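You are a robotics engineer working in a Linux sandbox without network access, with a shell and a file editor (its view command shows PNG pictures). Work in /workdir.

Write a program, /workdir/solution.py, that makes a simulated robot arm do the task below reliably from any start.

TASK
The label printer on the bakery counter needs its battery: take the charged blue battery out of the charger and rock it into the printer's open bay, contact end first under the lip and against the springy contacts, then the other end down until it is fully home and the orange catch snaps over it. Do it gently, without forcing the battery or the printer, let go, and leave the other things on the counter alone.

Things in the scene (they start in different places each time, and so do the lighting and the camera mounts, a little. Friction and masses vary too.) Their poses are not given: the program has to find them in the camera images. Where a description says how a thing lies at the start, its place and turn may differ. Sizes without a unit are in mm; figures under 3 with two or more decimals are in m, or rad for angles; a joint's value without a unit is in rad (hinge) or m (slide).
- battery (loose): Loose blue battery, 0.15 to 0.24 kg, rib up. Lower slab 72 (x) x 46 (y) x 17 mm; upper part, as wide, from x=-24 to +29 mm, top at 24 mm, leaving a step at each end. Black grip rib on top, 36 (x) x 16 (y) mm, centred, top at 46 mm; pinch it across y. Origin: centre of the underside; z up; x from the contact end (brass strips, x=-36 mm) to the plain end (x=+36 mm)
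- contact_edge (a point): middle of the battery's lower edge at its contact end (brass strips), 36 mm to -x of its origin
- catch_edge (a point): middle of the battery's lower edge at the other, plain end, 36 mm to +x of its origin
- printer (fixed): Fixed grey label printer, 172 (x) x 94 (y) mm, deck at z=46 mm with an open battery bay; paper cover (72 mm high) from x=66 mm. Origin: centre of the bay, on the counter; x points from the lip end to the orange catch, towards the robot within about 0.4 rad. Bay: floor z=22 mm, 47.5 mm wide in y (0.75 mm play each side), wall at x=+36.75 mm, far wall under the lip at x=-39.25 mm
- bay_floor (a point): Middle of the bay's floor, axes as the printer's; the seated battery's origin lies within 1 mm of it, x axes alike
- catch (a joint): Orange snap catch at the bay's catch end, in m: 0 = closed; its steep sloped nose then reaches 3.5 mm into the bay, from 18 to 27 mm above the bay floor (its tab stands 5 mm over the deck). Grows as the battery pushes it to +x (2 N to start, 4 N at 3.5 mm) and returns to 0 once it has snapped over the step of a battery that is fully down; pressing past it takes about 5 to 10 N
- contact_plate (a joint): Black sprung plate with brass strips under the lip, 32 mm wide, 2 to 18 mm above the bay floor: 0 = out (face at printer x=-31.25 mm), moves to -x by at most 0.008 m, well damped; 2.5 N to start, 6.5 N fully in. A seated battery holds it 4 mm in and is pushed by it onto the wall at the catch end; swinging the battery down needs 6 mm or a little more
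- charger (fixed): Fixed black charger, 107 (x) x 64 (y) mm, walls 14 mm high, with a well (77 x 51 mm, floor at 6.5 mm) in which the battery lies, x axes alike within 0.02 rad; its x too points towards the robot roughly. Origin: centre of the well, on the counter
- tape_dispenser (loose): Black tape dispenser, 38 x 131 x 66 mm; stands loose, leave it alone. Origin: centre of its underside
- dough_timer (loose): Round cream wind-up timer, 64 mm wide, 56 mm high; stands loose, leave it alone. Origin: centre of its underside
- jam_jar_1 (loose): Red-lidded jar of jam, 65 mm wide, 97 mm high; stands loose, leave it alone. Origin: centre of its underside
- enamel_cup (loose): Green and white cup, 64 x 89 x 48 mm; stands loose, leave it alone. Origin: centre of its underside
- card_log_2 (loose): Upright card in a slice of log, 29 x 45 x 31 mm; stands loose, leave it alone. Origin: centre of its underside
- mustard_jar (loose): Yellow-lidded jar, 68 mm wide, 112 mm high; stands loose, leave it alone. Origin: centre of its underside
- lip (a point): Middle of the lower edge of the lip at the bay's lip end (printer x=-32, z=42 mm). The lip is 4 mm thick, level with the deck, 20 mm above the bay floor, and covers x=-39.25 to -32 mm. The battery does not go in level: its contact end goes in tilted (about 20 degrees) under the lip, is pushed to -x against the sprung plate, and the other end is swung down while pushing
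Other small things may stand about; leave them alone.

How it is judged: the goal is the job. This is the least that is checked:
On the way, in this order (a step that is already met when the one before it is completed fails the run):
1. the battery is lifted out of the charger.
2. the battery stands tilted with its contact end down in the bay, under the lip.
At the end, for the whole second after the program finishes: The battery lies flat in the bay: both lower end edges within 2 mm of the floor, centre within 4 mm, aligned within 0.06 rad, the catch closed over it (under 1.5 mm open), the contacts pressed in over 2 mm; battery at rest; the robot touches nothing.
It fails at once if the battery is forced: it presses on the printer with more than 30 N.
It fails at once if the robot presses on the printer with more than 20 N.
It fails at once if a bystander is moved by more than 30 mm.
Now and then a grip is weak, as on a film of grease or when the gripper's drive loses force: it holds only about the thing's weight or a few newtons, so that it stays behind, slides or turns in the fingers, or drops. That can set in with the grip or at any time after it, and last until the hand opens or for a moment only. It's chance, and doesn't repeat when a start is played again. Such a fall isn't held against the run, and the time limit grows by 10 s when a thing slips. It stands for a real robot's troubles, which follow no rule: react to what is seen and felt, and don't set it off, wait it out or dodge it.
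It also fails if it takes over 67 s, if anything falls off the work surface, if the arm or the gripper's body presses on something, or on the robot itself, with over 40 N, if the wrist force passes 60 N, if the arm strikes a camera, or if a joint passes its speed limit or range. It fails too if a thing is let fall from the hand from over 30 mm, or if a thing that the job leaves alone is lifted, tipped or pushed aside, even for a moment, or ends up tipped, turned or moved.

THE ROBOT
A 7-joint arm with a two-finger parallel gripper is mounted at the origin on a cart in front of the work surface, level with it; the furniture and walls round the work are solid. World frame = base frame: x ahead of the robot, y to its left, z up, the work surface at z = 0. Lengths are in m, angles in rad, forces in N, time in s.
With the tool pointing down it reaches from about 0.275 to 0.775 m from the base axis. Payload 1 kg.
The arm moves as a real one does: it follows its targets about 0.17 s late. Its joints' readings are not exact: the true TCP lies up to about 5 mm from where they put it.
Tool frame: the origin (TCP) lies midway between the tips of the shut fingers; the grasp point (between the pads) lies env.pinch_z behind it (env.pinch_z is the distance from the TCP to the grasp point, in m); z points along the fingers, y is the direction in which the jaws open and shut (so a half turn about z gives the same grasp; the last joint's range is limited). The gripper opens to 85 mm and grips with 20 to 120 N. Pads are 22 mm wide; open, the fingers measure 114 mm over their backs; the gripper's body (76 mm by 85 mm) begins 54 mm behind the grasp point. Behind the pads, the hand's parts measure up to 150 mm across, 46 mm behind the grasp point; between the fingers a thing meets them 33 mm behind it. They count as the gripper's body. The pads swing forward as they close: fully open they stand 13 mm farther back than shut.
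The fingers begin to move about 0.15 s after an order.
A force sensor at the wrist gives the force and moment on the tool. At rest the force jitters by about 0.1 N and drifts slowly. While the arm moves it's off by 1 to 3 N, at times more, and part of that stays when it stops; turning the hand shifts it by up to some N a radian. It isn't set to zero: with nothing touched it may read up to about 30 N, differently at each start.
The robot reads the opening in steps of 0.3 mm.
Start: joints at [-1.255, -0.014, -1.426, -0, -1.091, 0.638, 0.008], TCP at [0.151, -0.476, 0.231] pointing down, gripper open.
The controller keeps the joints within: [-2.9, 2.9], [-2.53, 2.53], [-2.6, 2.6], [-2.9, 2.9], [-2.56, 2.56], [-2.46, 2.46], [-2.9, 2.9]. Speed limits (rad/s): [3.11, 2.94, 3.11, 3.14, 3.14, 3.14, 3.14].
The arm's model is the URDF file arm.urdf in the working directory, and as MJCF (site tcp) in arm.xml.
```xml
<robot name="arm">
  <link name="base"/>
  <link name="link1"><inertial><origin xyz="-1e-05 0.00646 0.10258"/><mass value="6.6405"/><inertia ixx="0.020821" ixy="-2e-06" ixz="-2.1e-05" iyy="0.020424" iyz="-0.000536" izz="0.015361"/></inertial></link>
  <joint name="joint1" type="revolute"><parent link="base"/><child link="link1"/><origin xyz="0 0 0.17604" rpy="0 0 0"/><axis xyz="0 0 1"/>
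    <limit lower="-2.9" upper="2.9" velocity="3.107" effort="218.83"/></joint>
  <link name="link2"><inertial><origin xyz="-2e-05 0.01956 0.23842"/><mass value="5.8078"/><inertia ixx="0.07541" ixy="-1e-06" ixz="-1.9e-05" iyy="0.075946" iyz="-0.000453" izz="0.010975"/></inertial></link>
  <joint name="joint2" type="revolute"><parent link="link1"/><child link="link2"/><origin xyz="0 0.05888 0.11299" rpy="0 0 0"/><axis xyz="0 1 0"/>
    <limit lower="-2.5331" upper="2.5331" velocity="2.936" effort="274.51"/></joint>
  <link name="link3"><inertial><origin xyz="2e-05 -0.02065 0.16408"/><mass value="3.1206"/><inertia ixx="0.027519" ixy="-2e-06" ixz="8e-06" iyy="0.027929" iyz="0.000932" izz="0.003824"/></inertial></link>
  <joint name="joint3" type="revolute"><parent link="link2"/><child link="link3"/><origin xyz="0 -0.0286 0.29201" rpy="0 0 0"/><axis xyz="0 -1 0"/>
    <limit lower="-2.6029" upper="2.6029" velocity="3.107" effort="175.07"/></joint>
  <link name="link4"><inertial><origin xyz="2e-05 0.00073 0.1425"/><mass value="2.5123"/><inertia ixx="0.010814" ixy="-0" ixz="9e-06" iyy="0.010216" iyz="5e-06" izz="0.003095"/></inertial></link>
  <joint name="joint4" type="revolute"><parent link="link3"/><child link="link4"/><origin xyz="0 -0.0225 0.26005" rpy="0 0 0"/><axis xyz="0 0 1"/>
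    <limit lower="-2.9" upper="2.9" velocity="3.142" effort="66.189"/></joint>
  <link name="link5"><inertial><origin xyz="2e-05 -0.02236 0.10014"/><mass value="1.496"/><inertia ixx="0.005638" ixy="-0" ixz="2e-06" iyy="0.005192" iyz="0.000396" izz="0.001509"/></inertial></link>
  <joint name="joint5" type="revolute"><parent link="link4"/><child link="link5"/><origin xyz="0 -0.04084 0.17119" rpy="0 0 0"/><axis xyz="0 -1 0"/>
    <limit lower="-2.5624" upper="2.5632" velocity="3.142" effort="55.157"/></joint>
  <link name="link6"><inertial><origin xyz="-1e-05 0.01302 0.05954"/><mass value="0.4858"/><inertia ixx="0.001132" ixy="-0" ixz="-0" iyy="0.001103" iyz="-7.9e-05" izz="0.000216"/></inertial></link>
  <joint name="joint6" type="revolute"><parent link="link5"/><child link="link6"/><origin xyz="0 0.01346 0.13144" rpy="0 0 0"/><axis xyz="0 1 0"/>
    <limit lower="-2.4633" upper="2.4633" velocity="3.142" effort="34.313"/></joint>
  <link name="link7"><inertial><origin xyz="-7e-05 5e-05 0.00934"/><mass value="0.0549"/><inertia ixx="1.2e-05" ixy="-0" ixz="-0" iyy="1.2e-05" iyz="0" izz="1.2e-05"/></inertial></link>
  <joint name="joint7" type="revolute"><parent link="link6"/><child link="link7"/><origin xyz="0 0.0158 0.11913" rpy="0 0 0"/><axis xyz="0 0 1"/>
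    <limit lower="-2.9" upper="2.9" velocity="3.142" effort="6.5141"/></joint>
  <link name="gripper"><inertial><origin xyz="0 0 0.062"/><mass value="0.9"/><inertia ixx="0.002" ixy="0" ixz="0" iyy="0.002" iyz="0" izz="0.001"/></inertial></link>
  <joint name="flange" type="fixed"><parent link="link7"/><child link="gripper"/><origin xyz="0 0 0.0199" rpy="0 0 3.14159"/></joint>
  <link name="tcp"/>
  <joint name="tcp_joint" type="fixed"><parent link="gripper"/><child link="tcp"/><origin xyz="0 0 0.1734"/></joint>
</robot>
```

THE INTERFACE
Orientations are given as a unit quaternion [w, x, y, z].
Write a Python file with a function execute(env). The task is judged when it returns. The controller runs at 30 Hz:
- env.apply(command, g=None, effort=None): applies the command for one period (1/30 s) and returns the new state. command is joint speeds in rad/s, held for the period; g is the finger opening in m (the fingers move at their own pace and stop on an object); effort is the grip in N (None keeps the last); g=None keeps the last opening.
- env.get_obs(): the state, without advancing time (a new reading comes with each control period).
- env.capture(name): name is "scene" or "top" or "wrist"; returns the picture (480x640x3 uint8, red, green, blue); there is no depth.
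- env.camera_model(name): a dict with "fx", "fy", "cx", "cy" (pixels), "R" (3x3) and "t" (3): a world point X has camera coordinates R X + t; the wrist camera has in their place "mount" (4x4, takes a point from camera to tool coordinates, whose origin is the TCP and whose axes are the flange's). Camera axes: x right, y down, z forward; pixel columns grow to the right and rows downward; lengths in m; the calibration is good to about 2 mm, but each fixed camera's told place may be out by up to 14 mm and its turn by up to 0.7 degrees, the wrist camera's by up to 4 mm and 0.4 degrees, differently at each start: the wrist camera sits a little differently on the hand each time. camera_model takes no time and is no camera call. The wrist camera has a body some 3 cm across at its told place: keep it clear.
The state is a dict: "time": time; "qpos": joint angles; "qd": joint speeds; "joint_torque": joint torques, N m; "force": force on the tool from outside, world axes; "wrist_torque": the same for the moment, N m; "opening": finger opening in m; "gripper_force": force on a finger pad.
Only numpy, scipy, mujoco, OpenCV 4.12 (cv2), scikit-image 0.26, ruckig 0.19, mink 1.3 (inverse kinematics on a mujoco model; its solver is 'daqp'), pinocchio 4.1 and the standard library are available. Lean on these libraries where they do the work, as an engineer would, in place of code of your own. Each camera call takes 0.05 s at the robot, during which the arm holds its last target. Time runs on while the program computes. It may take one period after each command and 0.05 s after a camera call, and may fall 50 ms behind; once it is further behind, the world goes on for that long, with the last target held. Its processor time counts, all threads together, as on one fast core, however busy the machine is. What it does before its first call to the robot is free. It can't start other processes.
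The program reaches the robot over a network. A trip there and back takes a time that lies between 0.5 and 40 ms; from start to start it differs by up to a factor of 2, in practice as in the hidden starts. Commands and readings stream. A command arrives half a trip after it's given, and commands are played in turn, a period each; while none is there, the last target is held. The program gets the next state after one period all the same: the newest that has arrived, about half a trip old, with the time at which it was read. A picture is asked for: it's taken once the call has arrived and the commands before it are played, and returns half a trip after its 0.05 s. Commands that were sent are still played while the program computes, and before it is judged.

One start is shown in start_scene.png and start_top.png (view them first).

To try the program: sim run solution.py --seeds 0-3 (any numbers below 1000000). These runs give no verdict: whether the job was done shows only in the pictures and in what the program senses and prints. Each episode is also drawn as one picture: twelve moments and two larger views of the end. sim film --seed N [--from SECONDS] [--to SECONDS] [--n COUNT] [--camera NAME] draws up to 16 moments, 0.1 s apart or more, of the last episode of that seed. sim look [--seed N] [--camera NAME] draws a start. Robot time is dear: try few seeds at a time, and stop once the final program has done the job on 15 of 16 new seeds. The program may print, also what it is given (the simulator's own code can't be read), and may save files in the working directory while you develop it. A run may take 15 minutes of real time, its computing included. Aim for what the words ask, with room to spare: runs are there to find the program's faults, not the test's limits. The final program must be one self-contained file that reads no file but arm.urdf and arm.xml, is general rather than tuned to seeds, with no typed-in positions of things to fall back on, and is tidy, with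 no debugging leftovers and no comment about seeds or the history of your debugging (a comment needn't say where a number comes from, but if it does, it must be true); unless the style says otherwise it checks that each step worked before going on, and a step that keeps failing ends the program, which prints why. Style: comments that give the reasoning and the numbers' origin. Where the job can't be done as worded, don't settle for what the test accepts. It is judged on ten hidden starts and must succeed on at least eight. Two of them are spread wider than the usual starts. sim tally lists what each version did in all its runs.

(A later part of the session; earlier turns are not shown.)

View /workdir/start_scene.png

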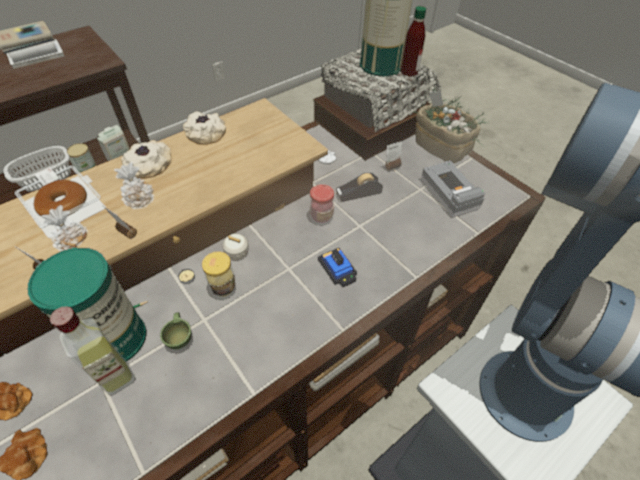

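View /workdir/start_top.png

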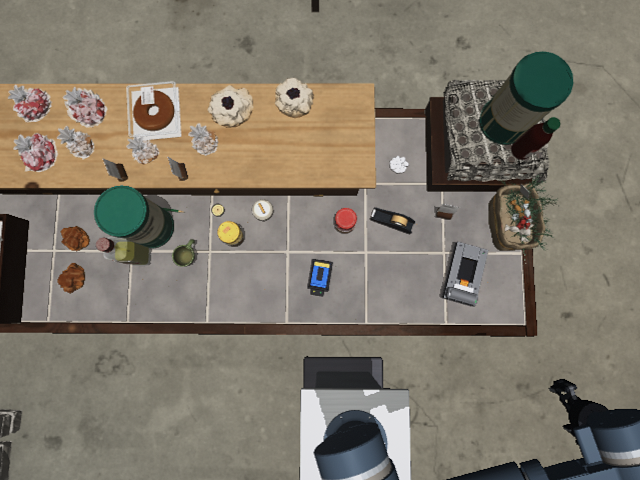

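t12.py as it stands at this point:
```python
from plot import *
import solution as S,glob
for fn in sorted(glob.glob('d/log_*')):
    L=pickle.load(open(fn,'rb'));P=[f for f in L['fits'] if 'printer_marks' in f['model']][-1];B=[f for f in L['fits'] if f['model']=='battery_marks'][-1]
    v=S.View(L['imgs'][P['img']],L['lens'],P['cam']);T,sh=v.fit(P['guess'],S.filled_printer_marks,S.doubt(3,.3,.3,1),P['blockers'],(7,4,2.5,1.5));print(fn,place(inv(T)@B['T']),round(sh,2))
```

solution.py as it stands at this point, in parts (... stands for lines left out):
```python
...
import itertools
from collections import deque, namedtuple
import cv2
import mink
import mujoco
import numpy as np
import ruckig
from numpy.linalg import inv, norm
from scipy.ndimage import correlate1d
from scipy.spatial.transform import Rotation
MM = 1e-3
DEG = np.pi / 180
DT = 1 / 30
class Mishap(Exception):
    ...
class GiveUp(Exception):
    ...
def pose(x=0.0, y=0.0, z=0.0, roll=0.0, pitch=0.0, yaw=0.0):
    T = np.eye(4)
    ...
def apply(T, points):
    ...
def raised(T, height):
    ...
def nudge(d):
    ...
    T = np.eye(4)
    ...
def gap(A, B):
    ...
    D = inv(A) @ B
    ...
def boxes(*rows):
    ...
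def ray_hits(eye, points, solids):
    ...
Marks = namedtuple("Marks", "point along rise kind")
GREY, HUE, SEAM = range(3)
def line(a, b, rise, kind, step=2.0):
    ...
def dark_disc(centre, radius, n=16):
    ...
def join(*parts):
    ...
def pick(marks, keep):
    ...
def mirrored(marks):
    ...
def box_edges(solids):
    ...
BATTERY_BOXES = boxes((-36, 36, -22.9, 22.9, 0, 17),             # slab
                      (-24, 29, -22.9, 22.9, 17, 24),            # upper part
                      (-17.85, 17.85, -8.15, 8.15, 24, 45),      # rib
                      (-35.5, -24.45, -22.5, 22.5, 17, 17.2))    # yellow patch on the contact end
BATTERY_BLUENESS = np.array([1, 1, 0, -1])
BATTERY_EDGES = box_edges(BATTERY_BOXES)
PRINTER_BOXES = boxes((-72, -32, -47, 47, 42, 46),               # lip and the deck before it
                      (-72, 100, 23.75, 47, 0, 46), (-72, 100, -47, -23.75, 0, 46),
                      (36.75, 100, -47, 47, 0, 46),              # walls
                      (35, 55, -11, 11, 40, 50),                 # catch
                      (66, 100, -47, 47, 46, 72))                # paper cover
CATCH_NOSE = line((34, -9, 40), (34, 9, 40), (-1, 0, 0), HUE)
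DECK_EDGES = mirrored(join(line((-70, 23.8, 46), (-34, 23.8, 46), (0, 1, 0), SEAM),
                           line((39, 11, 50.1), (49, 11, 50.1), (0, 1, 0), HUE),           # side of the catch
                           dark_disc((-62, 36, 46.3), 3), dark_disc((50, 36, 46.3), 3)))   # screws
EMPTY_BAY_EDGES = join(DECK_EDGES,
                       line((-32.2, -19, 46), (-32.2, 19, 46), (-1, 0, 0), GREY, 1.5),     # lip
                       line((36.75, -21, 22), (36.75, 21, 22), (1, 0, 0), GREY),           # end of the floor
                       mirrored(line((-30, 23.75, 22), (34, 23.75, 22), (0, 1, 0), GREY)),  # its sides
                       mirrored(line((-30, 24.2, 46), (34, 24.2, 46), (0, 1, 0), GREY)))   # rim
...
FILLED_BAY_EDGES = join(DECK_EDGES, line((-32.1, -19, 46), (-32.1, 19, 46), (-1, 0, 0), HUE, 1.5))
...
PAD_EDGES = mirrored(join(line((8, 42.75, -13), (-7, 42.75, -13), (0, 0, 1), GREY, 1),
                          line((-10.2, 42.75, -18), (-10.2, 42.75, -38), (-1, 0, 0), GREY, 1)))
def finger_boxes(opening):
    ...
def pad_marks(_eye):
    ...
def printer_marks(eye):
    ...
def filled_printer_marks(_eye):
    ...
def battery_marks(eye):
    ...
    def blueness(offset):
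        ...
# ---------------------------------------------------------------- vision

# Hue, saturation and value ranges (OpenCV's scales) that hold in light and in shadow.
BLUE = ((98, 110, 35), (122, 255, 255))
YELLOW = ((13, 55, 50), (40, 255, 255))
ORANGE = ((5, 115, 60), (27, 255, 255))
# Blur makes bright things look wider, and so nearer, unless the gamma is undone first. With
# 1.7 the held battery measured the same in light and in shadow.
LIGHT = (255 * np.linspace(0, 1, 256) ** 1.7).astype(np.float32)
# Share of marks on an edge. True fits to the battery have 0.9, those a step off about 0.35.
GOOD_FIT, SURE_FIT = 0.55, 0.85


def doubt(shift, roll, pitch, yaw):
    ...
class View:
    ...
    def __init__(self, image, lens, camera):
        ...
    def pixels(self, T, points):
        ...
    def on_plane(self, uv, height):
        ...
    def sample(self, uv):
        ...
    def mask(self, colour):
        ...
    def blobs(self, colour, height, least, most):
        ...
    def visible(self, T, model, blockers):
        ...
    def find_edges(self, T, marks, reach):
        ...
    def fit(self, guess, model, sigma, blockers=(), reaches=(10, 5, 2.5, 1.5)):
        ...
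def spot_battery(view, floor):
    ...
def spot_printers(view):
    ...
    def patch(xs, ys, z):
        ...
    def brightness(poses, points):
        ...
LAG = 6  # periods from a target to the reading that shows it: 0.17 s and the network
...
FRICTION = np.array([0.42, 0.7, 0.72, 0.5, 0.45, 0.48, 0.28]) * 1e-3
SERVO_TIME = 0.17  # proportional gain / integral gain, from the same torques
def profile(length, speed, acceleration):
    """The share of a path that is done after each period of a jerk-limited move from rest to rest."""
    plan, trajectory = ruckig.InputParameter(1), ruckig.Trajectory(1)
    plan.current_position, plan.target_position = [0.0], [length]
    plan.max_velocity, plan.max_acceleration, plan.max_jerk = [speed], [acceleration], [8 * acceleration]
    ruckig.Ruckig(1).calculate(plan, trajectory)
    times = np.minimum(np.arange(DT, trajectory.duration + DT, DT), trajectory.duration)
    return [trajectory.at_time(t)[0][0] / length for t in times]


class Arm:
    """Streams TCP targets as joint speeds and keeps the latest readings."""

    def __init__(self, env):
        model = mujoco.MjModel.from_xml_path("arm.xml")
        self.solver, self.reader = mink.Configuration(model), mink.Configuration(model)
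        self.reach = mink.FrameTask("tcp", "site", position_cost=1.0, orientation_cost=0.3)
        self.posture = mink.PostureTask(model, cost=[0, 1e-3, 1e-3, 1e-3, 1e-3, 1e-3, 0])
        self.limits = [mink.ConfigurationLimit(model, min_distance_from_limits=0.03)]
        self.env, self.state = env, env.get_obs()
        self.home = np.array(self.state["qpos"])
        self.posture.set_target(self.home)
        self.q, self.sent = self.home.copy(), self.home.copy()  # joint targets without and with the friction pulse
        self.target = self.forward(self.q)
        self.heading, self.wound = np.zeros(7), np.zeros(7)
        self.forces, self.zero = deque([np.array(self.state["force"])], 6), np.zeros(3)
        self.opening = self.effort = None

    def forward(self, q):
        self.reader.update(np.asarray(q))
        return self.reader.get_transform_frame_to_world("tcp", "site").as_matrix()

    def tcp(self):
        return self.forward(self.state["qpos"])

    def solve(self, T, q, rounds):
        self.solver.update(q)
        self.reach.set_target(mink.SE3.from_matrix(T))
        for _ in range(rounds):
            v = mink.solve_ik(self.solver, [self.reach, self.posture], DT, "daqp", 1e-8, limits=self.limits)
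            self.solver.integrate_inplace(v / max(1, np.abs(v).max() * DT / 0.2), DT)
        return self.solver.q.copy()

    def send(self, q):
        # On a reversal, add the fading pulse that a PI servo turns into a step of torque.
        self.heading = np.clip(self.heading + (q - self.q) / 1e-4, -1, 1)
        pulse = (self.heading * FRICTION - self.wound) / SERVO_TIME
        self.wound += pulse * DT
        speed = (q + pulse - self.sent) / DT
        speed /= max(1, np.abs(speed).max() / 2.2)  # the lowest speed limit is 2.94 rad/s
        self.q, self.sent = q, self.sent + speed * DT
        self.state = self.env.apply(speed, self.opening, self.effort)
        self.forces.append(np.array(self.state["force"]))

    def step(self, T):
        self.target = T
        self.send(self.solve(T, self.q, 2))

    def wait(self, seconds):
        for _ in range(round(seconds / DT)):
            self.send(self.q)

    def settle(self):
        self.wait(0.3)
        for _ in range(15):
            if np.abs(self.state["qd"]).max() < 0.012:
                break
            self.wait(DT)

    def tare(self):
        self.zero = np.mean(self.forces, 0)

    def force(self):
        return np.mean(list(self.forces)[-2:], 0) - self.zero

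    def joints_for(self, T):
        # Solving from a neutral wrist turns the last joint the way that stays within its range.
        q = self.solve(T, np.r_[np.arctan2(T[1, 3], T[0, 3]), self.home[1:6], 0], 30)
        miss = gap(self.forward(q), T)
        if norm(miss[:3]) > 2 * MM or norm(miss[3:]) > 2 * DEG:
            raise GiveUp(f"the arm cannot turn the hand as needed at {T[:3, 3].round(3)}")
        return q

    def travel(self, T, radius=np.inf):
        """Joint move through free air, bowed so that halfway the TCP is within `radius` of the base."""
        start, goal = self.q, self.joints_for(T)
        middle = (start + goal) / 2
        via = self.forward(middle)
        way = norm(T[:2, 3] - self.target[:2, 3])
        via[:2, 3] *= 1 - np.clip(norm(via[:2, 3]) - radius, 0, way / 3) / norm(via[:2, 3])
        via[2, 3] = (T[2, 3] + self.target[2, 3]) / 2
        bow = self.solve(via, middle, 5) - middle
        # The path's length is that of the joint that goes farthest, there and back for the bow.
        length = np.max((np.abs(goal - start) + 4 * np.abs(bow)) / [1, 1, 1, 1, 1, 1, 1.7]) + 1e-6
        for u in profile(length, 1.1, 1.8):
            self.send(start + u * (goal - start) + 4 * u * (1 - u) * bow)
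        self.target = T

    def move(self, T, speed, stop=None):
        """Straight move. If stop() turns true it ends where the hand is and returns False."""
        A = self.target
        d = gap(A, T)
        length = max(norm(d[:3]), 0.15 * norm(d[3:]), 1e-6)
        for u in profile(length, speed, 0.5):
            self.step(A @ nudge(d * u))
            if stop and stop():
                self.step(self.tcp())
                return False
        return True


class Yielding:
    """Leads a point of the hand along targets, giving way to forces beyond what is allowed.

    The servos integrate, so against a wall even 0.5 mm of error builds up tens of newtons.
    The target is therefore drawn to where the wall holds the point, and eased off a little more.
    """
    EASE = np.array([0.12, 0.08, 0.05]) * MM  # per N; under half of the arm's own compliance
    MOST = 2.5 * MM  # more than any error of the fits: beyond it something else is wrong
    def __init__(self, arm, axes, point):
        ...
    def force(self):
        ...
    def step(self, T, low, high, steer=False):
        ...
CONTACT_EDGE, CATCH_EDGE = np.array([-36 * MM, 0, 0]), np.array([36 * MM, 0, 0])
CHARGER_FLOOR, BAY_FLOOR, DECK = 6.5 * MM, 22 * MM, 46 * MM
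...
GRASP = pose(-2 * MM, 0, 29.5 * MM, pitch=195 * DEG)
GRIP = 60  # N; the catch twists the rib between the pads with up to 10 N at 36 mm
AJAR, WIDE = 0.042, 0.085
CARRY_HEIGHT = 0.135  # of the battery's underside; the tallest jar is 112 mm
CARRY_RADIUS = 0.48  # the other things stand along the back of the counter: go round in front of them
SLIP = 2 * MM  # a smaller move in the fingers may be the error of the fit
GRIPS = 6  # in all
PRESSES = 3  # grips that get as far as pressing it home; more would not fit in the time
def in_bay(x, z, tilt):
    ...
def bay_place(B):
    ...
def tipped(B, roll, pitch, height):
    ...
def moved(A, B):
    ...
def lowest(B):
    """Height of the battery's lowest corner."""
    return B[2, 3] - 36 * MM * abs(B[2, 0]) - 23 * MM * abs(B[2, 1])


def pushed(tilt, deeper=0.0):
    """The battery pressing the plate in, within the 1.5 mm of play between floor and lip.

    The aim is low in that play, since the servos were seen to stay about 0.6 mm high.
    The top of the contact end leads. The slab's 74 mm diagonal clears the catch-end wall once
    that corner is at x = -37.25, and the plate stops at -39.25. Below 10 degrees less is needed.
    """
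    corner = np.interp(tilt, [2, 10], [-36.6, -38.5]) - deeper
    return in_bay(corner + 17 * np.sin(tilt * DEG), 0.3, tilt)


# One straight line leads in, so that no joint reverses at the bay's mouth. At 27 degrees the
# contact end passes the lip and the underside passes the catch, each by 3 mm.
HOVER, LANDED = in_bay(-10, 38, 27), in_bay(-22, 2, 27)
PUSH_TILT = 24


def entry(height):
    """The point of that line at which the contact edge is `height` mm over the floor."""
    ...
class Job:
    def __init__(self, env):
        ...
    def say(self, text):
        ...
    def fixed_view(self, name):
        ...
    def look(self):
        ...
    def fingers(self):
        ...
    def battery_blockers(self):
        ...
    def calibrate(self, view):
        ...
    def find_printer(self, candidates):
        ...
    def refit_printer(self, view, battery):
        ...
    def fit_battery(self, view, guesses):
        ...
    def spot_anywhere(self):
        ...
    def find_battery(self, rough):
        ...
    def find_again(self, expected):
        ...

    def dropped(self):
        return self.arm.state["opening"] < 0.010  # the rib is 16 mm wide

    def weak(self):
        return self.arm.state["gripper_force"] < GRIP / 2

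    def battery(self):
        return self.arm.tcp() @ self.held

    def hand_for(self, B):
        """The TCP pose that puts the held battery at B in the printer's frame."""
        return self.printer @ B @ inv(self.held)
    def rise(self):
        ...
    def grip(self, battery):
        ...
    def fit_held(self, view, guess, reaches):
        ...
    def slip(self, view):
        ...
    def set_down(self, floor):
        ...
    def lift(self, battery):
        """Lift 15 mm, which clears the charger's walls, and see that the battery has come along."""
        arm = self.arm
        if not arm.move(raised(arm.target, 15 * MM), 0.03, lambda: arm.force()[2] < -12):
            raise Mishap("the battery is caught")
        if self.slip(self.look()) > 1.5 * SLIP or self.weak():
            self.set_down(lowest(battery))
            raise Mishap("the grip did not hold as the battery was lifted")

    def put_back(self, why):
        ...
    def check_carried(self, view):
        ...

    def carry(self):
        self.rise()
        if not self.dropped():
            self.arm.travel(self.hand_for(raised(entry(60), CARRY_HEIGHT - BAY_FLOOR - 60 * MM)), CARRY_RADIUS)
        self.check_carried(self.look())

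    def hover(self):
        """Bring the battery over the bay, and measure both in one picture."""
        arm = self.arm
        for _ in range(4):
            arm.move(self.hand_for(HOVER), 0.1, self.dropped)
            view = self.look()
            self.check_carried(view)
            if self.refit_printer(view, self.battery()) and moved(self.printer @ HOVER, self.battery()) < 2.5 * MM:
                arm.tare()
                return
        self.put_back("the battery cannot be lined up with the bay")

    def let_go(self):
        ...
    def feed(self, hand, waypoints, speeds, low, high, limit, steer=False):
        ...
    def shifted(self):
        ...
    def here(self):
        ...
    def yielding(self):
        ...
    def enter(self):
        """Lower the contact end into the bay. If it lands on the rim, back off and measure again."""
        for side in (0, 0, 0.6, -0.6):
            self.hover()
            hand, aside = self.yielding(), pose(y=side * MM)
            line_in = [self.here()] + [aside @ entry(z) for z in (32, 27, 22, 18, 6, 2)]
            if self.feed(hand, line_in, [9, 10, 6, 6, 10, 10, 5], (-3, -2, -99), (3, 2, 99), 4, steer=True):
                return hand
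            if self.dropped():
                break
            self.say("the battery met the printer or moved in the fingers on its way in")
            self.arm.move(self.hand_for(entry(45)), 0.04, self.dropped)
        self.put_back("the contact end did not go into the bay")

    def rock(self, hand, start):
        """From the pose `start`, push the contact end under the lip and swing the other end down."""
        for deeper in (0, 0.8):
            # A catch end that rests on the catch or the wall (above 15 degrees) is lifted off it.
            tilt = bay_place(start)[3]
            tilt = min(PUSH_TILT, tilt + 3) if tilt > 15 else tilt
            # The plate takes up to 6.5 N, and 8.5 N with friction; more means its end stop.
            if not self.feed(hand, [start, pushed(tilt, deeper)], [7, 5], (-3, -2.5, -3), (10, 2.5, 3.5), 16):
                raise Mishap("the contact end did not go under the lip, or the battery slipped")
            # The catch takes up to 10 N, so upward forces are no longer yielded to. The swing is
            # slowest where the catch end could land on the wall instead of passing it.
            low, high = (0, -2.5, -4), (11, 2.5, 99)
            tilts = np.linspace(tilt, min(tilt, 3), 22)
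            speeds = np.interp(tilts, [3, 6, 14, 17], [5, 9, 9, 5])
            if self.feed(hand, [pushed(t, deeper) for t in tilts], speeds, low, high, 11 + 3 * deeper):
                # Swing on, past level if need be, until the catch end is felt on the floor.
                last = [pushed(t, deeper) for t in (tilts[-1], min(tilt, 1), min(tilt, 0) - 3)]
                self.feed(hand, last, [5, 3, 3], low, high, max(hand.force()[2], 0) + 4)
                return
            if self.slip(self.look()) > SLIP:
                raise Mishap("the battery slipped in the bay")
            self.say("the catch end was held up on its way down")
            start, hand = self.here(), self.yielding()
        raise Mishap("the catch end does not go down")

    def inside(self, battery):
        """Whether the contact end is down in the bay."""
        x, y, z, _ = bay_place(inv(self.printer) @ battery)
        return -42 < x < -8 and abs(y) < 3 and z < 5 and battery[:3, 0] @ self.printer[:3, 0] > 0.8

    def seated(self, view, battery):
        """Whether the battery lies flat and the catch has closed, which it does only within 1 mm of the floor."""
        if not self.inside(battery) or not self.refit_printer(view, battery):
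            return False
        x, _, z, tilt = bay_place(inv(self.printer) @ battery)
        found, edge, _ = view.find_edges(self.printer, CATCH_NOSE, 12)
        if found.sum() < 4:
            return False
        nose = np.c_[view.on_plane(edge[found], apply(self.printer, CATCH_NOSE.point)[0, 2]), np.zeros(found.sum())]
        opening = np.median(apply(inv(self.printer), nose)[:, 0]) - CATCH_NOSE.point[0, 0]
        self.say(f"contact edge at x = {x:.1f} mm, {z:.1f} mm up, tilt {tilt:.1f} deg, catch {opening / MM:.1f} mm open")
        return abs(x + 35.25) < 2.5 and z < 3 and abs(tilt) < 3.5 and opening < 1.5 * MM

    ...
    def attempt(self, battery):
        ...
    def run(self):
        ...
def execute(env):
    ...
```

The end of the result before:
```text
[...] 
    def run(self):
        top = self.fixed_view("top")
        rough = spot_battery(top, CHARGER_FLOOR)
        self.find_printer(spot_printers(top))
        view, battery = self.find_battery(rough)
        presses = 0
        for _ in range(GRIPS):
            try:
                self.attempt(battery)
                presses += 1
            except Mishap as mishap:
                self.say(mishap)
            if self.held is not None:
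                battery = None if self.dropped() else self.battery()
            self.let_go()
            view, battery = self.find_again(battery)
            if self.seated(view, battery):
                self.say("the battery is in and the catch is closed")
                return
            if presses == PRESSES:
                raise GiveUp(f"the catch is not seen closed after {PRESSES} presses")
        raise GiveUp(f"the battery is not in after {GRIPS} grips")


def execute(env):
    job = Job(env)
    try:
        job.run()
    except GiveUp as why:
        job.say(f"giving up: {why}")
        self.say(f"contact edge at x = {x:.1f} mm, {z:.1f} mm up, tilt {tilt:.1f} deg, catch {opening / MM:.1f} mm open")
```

```bash
cd /workdir; python - <<'E'
s=open('solution.py').read()
def rep(a,b):
    global s
    assert s.count(a)==1,(s.count(a),a);s=s.replace(a,b)
rep('''            self.arm.move(self.hand_for(entry(45)), 0.04, self.dropped)
''','''            if not self.arm.move(self.hand_for(entry(45)), 0.03, self.caught):
                raise Mishap("the battery is caught in the bay")
''')
rep('''    def battery(self):''','''    def caught(self):
        return self.arm.force()[2] < -12  # five times the battery's weight

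    def battery(self):''')
rep("0.03, lambda: arm.force()[2] < -12)","0.03, self.caught)")
rep('''        self.say(f"contact edge at x = {x:.1f} mm, {z:.1f} mm up, tilt {tilt:.1f} deg, catch {opening / MM:.1f} mm open")
''','''        self.say(f"contact edge at x = {x:.1f}, z = {z:.1f} mm, tilt {tilt:.1f} deg, catch {opening / MM:.1f} mm open")
        # Pushed onto the catch-end wall, the 72 mm battery has its contact edge at x = -35.25 mm.
''')
rep("    def inside(self","    # ------------------------------------------------------------ the result\n\n    def inside(self")
rep("The aim is low in that play, since the servos were seen to stay about 0.6 mm high.","The aim is low in that play, since by the joint readings the servos stay about 0.6 mm high.")
rep("1.7 the held battery measured the same in light and in shadow.","1.7 the held battery's distance comes out the same in light and in shadow, to 0.5 mm.")
rep("# per N; under half of the arm's own compliance","# per N; well under the servos' own give, or the lag would make it ring")
rep("each by 3 mm.","each by about 3 mm.")
rep("# The plate takes up to 6.5 N, and 8.5 N with friction; more means its end stop.","# The plate takes up to 6.5 N; 10 N leaves room for friction, and more means its end stop.")
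rep("        # The path's length is that of the joint that goes farthest, there and back for the bow.\n","        # The joint that goes farthest sets the pace: 1.1 rad/s, and more for the light last one.\n")
rep('''    def hover(self):''','''    def hover(self):''')
rep('''        for side in (0, 0, 0.6, -0.6):
            self.hover()
''','''        for side in (0, 0, 0.6, -0.6):  # mm; the later tries allow for a fit that is out sideways
            self.hover()
            # It goes slowly at the rim, 24 mm up. Nothing should touch, and the sensor errs by 3 N.
''')
rep("        for deeper in (0, 0.8):\n","        for deeper in (0, 0.8):  # mm; the second try pushes the plate to its stop\n")
open('solution.py','w').write(s)
E
awk 'length>120' solution.py; python -c "import solution"; sim run solution.py --seeds 100-107
```

```text
seed 100: ran (29.77 s)
  peaks (forces smoothed over 0.04 s; joint_speed as a share of its limit): {'wrist_N': 9.66, 'joint_speed': 0.48}
  printed:
     28.5 s  contact edge at x = -35.2, z = -1.4 mm, tilt 0.1 deg, catch -0.5 mm open
     28.5 s  the battery is in and the catch is closed
seed 101: ran (30.22 s, 0.05 s of it while the program computed)
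  peaks (forces smoothed over 0.04 s; joint_speed as a share of its limit): {'wrist_N': 7.7, 'joint_speed': 0.35}
  printed:
     28.9 s  contact edge at x = -35.3, z = -0.7 mm, tilt -0.1 deg, catch -0.4 mm open
     28.9 s  the battery is in and the catch is closed
seed 102: ran (30.43 s)
  peaks (forces smoothed over 0.04 s; joint_speed as a share of its limit): {'wrist_N': 10.56, 'joint_speed': 0.38}
  printed:
     29.1 s  contact edge at x = -35.1, z = -1.4 mm, tilt 0.3 deg, catch -0.6 mm open
     29.1 s  the battery is in and the catch is closed
seed 103: ran (28.82 s)
  peaks (forces smoothed over 0.04 s; joint_speed as a share of its limit): {'wrist_N': 8.15, 'joint_speed': 0.35}
  printed:
     27.5 s  contact edge at x = -35.1, z = -0.7 mm, tilt 0.3 deg, catch -0.4 mm open
     27.5 s  the battery is in and the catch is closed
seed 104: ran (30.01 s, 0.06 s of it while the program computed)
  peaks (forces smoothed over 0.04 s; joint_speed as a share of its limit): {'wrist_N': 12.45, 'joint_speed': 0.53}
  printed:
     28.7 s  contact edge at x = -35.3, z = 0.2 mm, tilt -0.2 deg, catch -0.5 mm open
     28.7 s  the battery is in and the catch is closed
seed 105: ran (30.75 s, 0.06 s of it while the program computed)
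  peaks (forces smoothed over 0.04 s; joint_speed as a share of its limit): {'wrist_N': 13.57, 'joint_speed': 0.37}
  printed:
     29.4 s  contact edge at x = -35.1, z = -1.2 mm, tilt 0.3 deg, catch -0.5 mm open
     29.4 s  the battery is in and the catch is closed
seed 106: ran (29.31 s)
  peaks (forces smoothed over 0.04 s; joint_speed as a share of its limit): {'wrist_N': 8.71, 'joint_speed': 0.34}
  printed:
     28.0 s  contact edge at x = -35.3, z = -0.5 mm, tilt 0.1 deg, catch -0.2 mm open
     28.0 s  the battery is in and the catch is closed
seed 107: ran (30.71 s)
  peaks (forces smoothed over 0.04 s; joint_speed as a share of its limit): {'wrist_N': 8.76, 'joint_speed': 0.39}
  printed:
     29.4 s  contact edge at x = -35.4, z = -0.9 mm, tilt -0.3 deg, catch -0.3 mm open
     29.4 s  the battery is in and the catch is closed
seed 100 drawn, picture: /workdir/pics/film_32_100.png
seed 101 drawn, picture: /workdir/pics/film_32_101.png
seed 102 drawn, picture: /workdir/pics/film_32_102.png
seed 103 drawn, picture: /workdir/pics/film_32_103.png
seed 104 drawn, picture: /workdir/pics/film_32_104.png
seed 105 drawn, picture: /workdir/pics/film_32_105.png
seed 106 drawn, picture: /workdir/pics/film_32_106.png
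seed 107 drawn, picture: /workdir/pics/film_32_107.png
8 run
```

```bash
cd /workdir; sim run solution.py --seeds 108-115; sim tally | tail -30; python - <<'E'
import cv2,glob,numpy as np
ims=[cv2.imread(glob.glob(f'pics/film_*_{s}.png')[0]) for s in range(100,116)]
cv2.imwrite('m0.png',np.vstack([np.hstack([cv2.resize(i[840:1090,150:400],None,fx=1.8,fy=1.8) for i in ims[k:k+4]]) for k in range(0,16,4)]))
cv2.imwrite('m1.png',np.vstack([np.hstack([cv2.resize(np.vstack([i[20:170,20:270],i[470:620,920:1170]]),None,fx=1,fy=1) for i in ims[k:k+8]]) for k in range(0,16,8)]))
E
```

View /workdir/m0.png

View /workdir/m1.png

```text
seed 108: ran (32.02 s)
  peaks (forces smoothed over 0.04 s; joint_speed as a share of its limit): {'wrist_N': 10.74, 'joint_speed': 0.37}
  printed:
     30.7 s  contact edge at x = -35.1, z = -0.8 mm, tilt 0.1 deg, catch -0.4 mm open
     30.7 s  the battery is in and the catch is closed
seed 109: ran (38.57 s, 0.07 s of it while the program computed)
  peaks (forces smoothed over 0.04 s; joint_speed as a share of its limit): {'wrist_N': 9.18, 'joint_speed': 0.35}
  printed:
     10.2 s  the grip did not hold as the battery was lifted
     37.3 s  contact edge at x = -35.3, z = -0.7 mm, tilt -0.2 deg, catch -0.4 mm open
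     37.3 s  the battery is in and the catch is closed
seed 110: ran (30.1 s)
  peaks (forces smoothed over 0.04 s; joint_speed as a share of its limit): {'wrist_N': 7.26, 'joint_speed': 0.34}
  printed:
     28.8 s  contact edge at x = -35.4, z = -0.5 mm, tilt -0.3 deg, catch -0.4 mm open
     28.8 s  the battery is in and the catch is closed
seed 111: ran (35.49 s)
  peaks (forces smoothed over 0.04 s; joint_speed as a share of its limit): {'wrist_N': 10.75, 'joint_speed': 0.35}
  printed:
      9.0 s  the grip did not hold as the battery was lifted
     34.2 s  contact edge at x = -35.3, z = -0.6 mm, tilt 0.1 deg, catch -0.5 mm open
     34.2 s  the battery is in and the catch is closed
seed 112: ran (30.61 s, 0.07 s of it while the program computed)
  peaks (forces smoothed over 0.04 s; joint_speed as a share of its limit): {'wrist_N': 8.71, 'joint_speed': 0.38}
  printed:
     29.3 s  contact edge at x = -35.5, z = -0.4 mm, tilt -0.5 deg, catch -0.4 mm open
     29.3 s  the battery is in and the catch is closed
seed 113: ran (30.6 s)
  peaks (forces smoothed over 0.04 s; joint_speed as a share of its limit): {'wrist_N': 8.63, 'joint_speed': 0.35}
  printed:
     29.3 s  contact edge at x = -34.8, z = -1.3 mm, tilt 0.6 deg, catch -0.3 mm open
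     29.3 s  the battery is in and the catch is closed
seed 114: ran (30.35 s)
  peaks (forces smoothed over 0.04 s; joint_speed as a share of its limit): {'wrist_N': 11.85, 'joint_speed': 0.52}
  printed:
     29.1 s  contact edge at x = -35.5, z = -0.3 mm, tilt -0.4 deg, catch -0.4 mm open
     29.1 s  the battery is in and the catch is closed
seed 115: ran (30.45 s)
  peaks (forces smoothed over 0.04 s; joint_speed as a share of its limit): {'wrist_N': 10.0, 'joint_speed': 0.46}
  printed:
     29.1 s  contact edge at x = -35.4, z = -0.5 mm, tilt -0.2 deg, catch -0.2 mm open
     29.1 s  the battery is in and the catch is closed
seed 108 drawn, picture: /workdir/pics/film_40_108.png
seed 109 drawn, picture: /workdir/pics/film_40_109.png
seed 110 drawn, picture: /workdir/pics/film_40_110.png
seed 111 drawn, picture: /workdir/pics/film_40_111.png
seed 112 drawn, picture: /workdir/pics/film_40_112.png
seed 113 drawn, picture: /workdir/pics/film_40_113.png
seed 114 drawn, picture: /workdir/pics/film_40_114.png
seed 115 drawn, picture: /workdir/pics/film_40_115.png
8 run
version 1, p0.py: 1 runs, on seeds 0; peak wrist force 0 N, highest fall 0 mm, largest shift of a thing to be left alone 0 mm
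version 2, p1.py: 1 runs, on seeds 0; peak wrist force 1 N, highest fall 0 mm, largest shift of a thing to be left alone 0 mm
version 3, dev.py: 1 runs, on seeds 0; peak wrist force 35 N, highest fall 0 mm, largest shift of a thing to be left alone 0 mm
version 4, dev.py: 3 runs, on seeds 0-2; peak wrist force 13 N, highest fall 0 mm, largest shift of a thing to be left alone 0 mm
version 5, dev.py: 8 runs, on seeds 3-10; peak wrist force 13 N, highest fall 1 mm, largest shift of a thing to be left alone 0 mm
version 6, dev.py: 6 runs, on seeds 3-7,9; peak wrist force 14 N, highest fall 92 mm, largest shift of a thing to be left alone 0 mm
version 7, dev.py: 4 runs, on seeds 14,20,23,27; peak wrist force 11 N, highest fall 92 mm, largest shift of a thing to be left alone 0 mm
version 8, solution.py as it stands: 16 runs, on seeds 100-115; peak wrist force 14 N, highest fall 0 mm, largest shift of a thing to be left alone 0 mm
```

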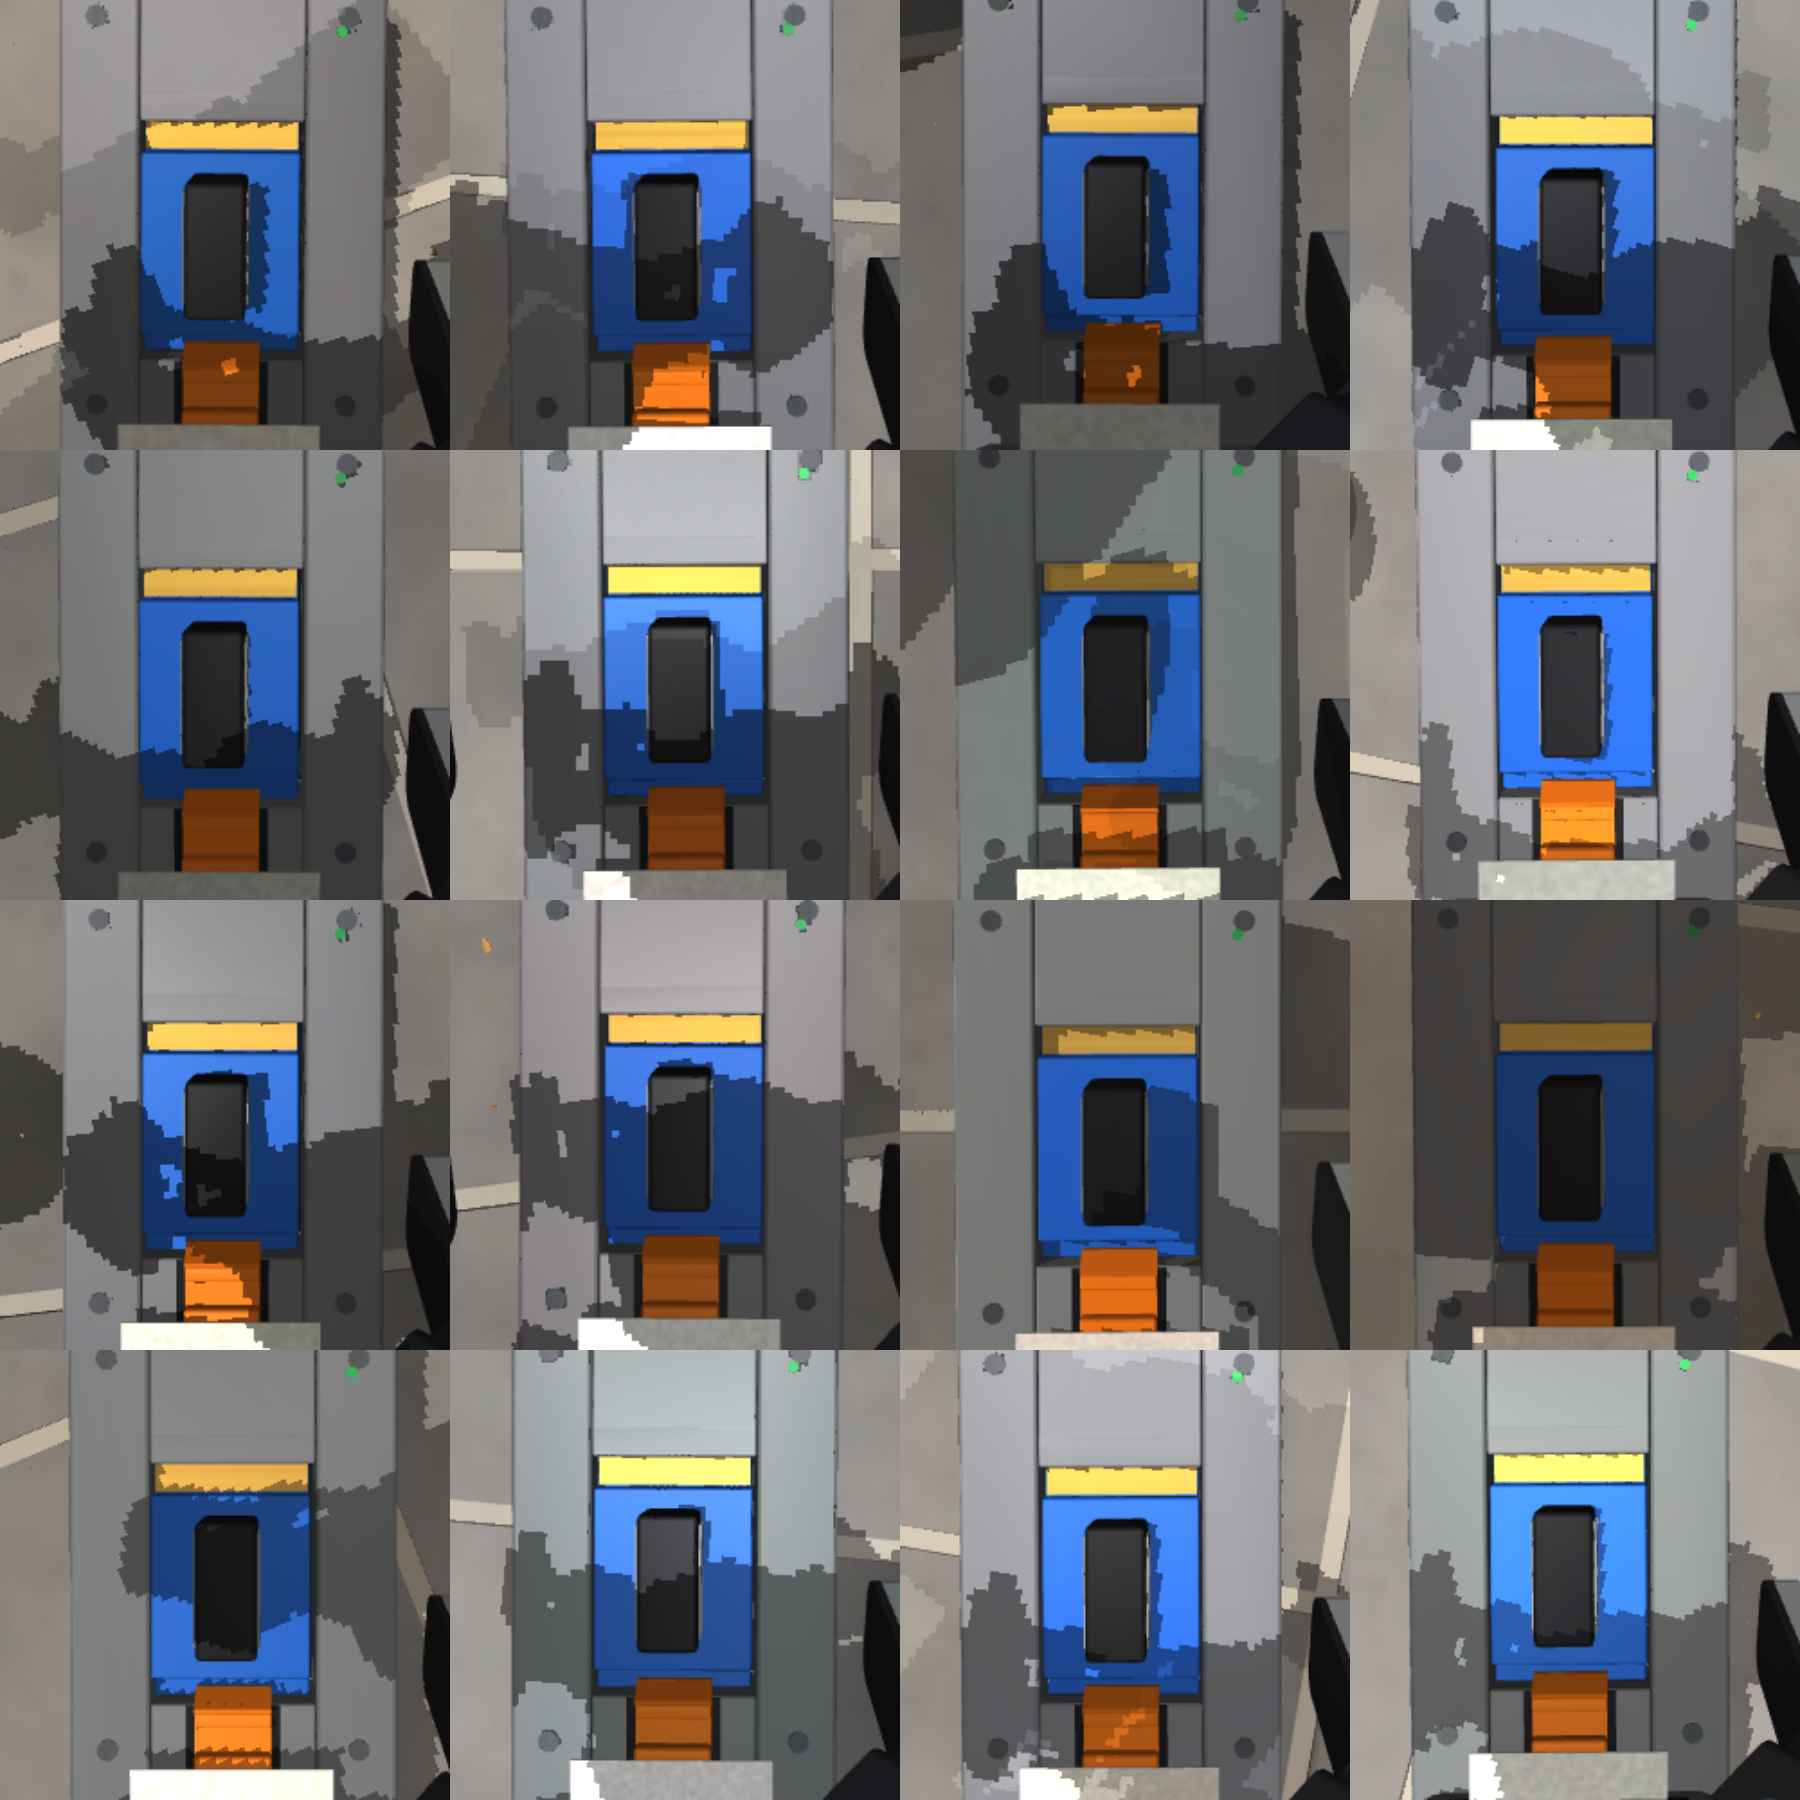

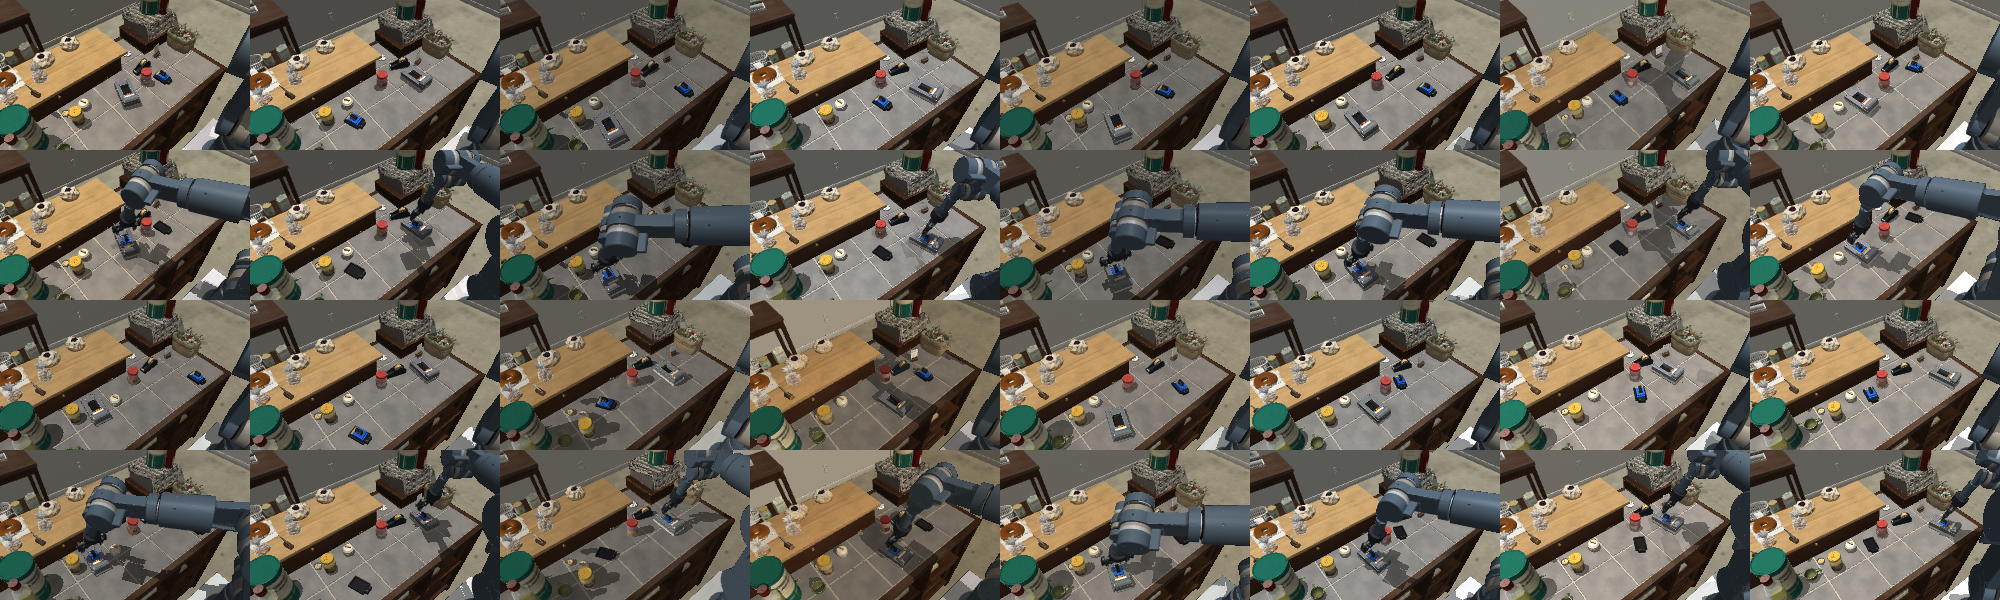

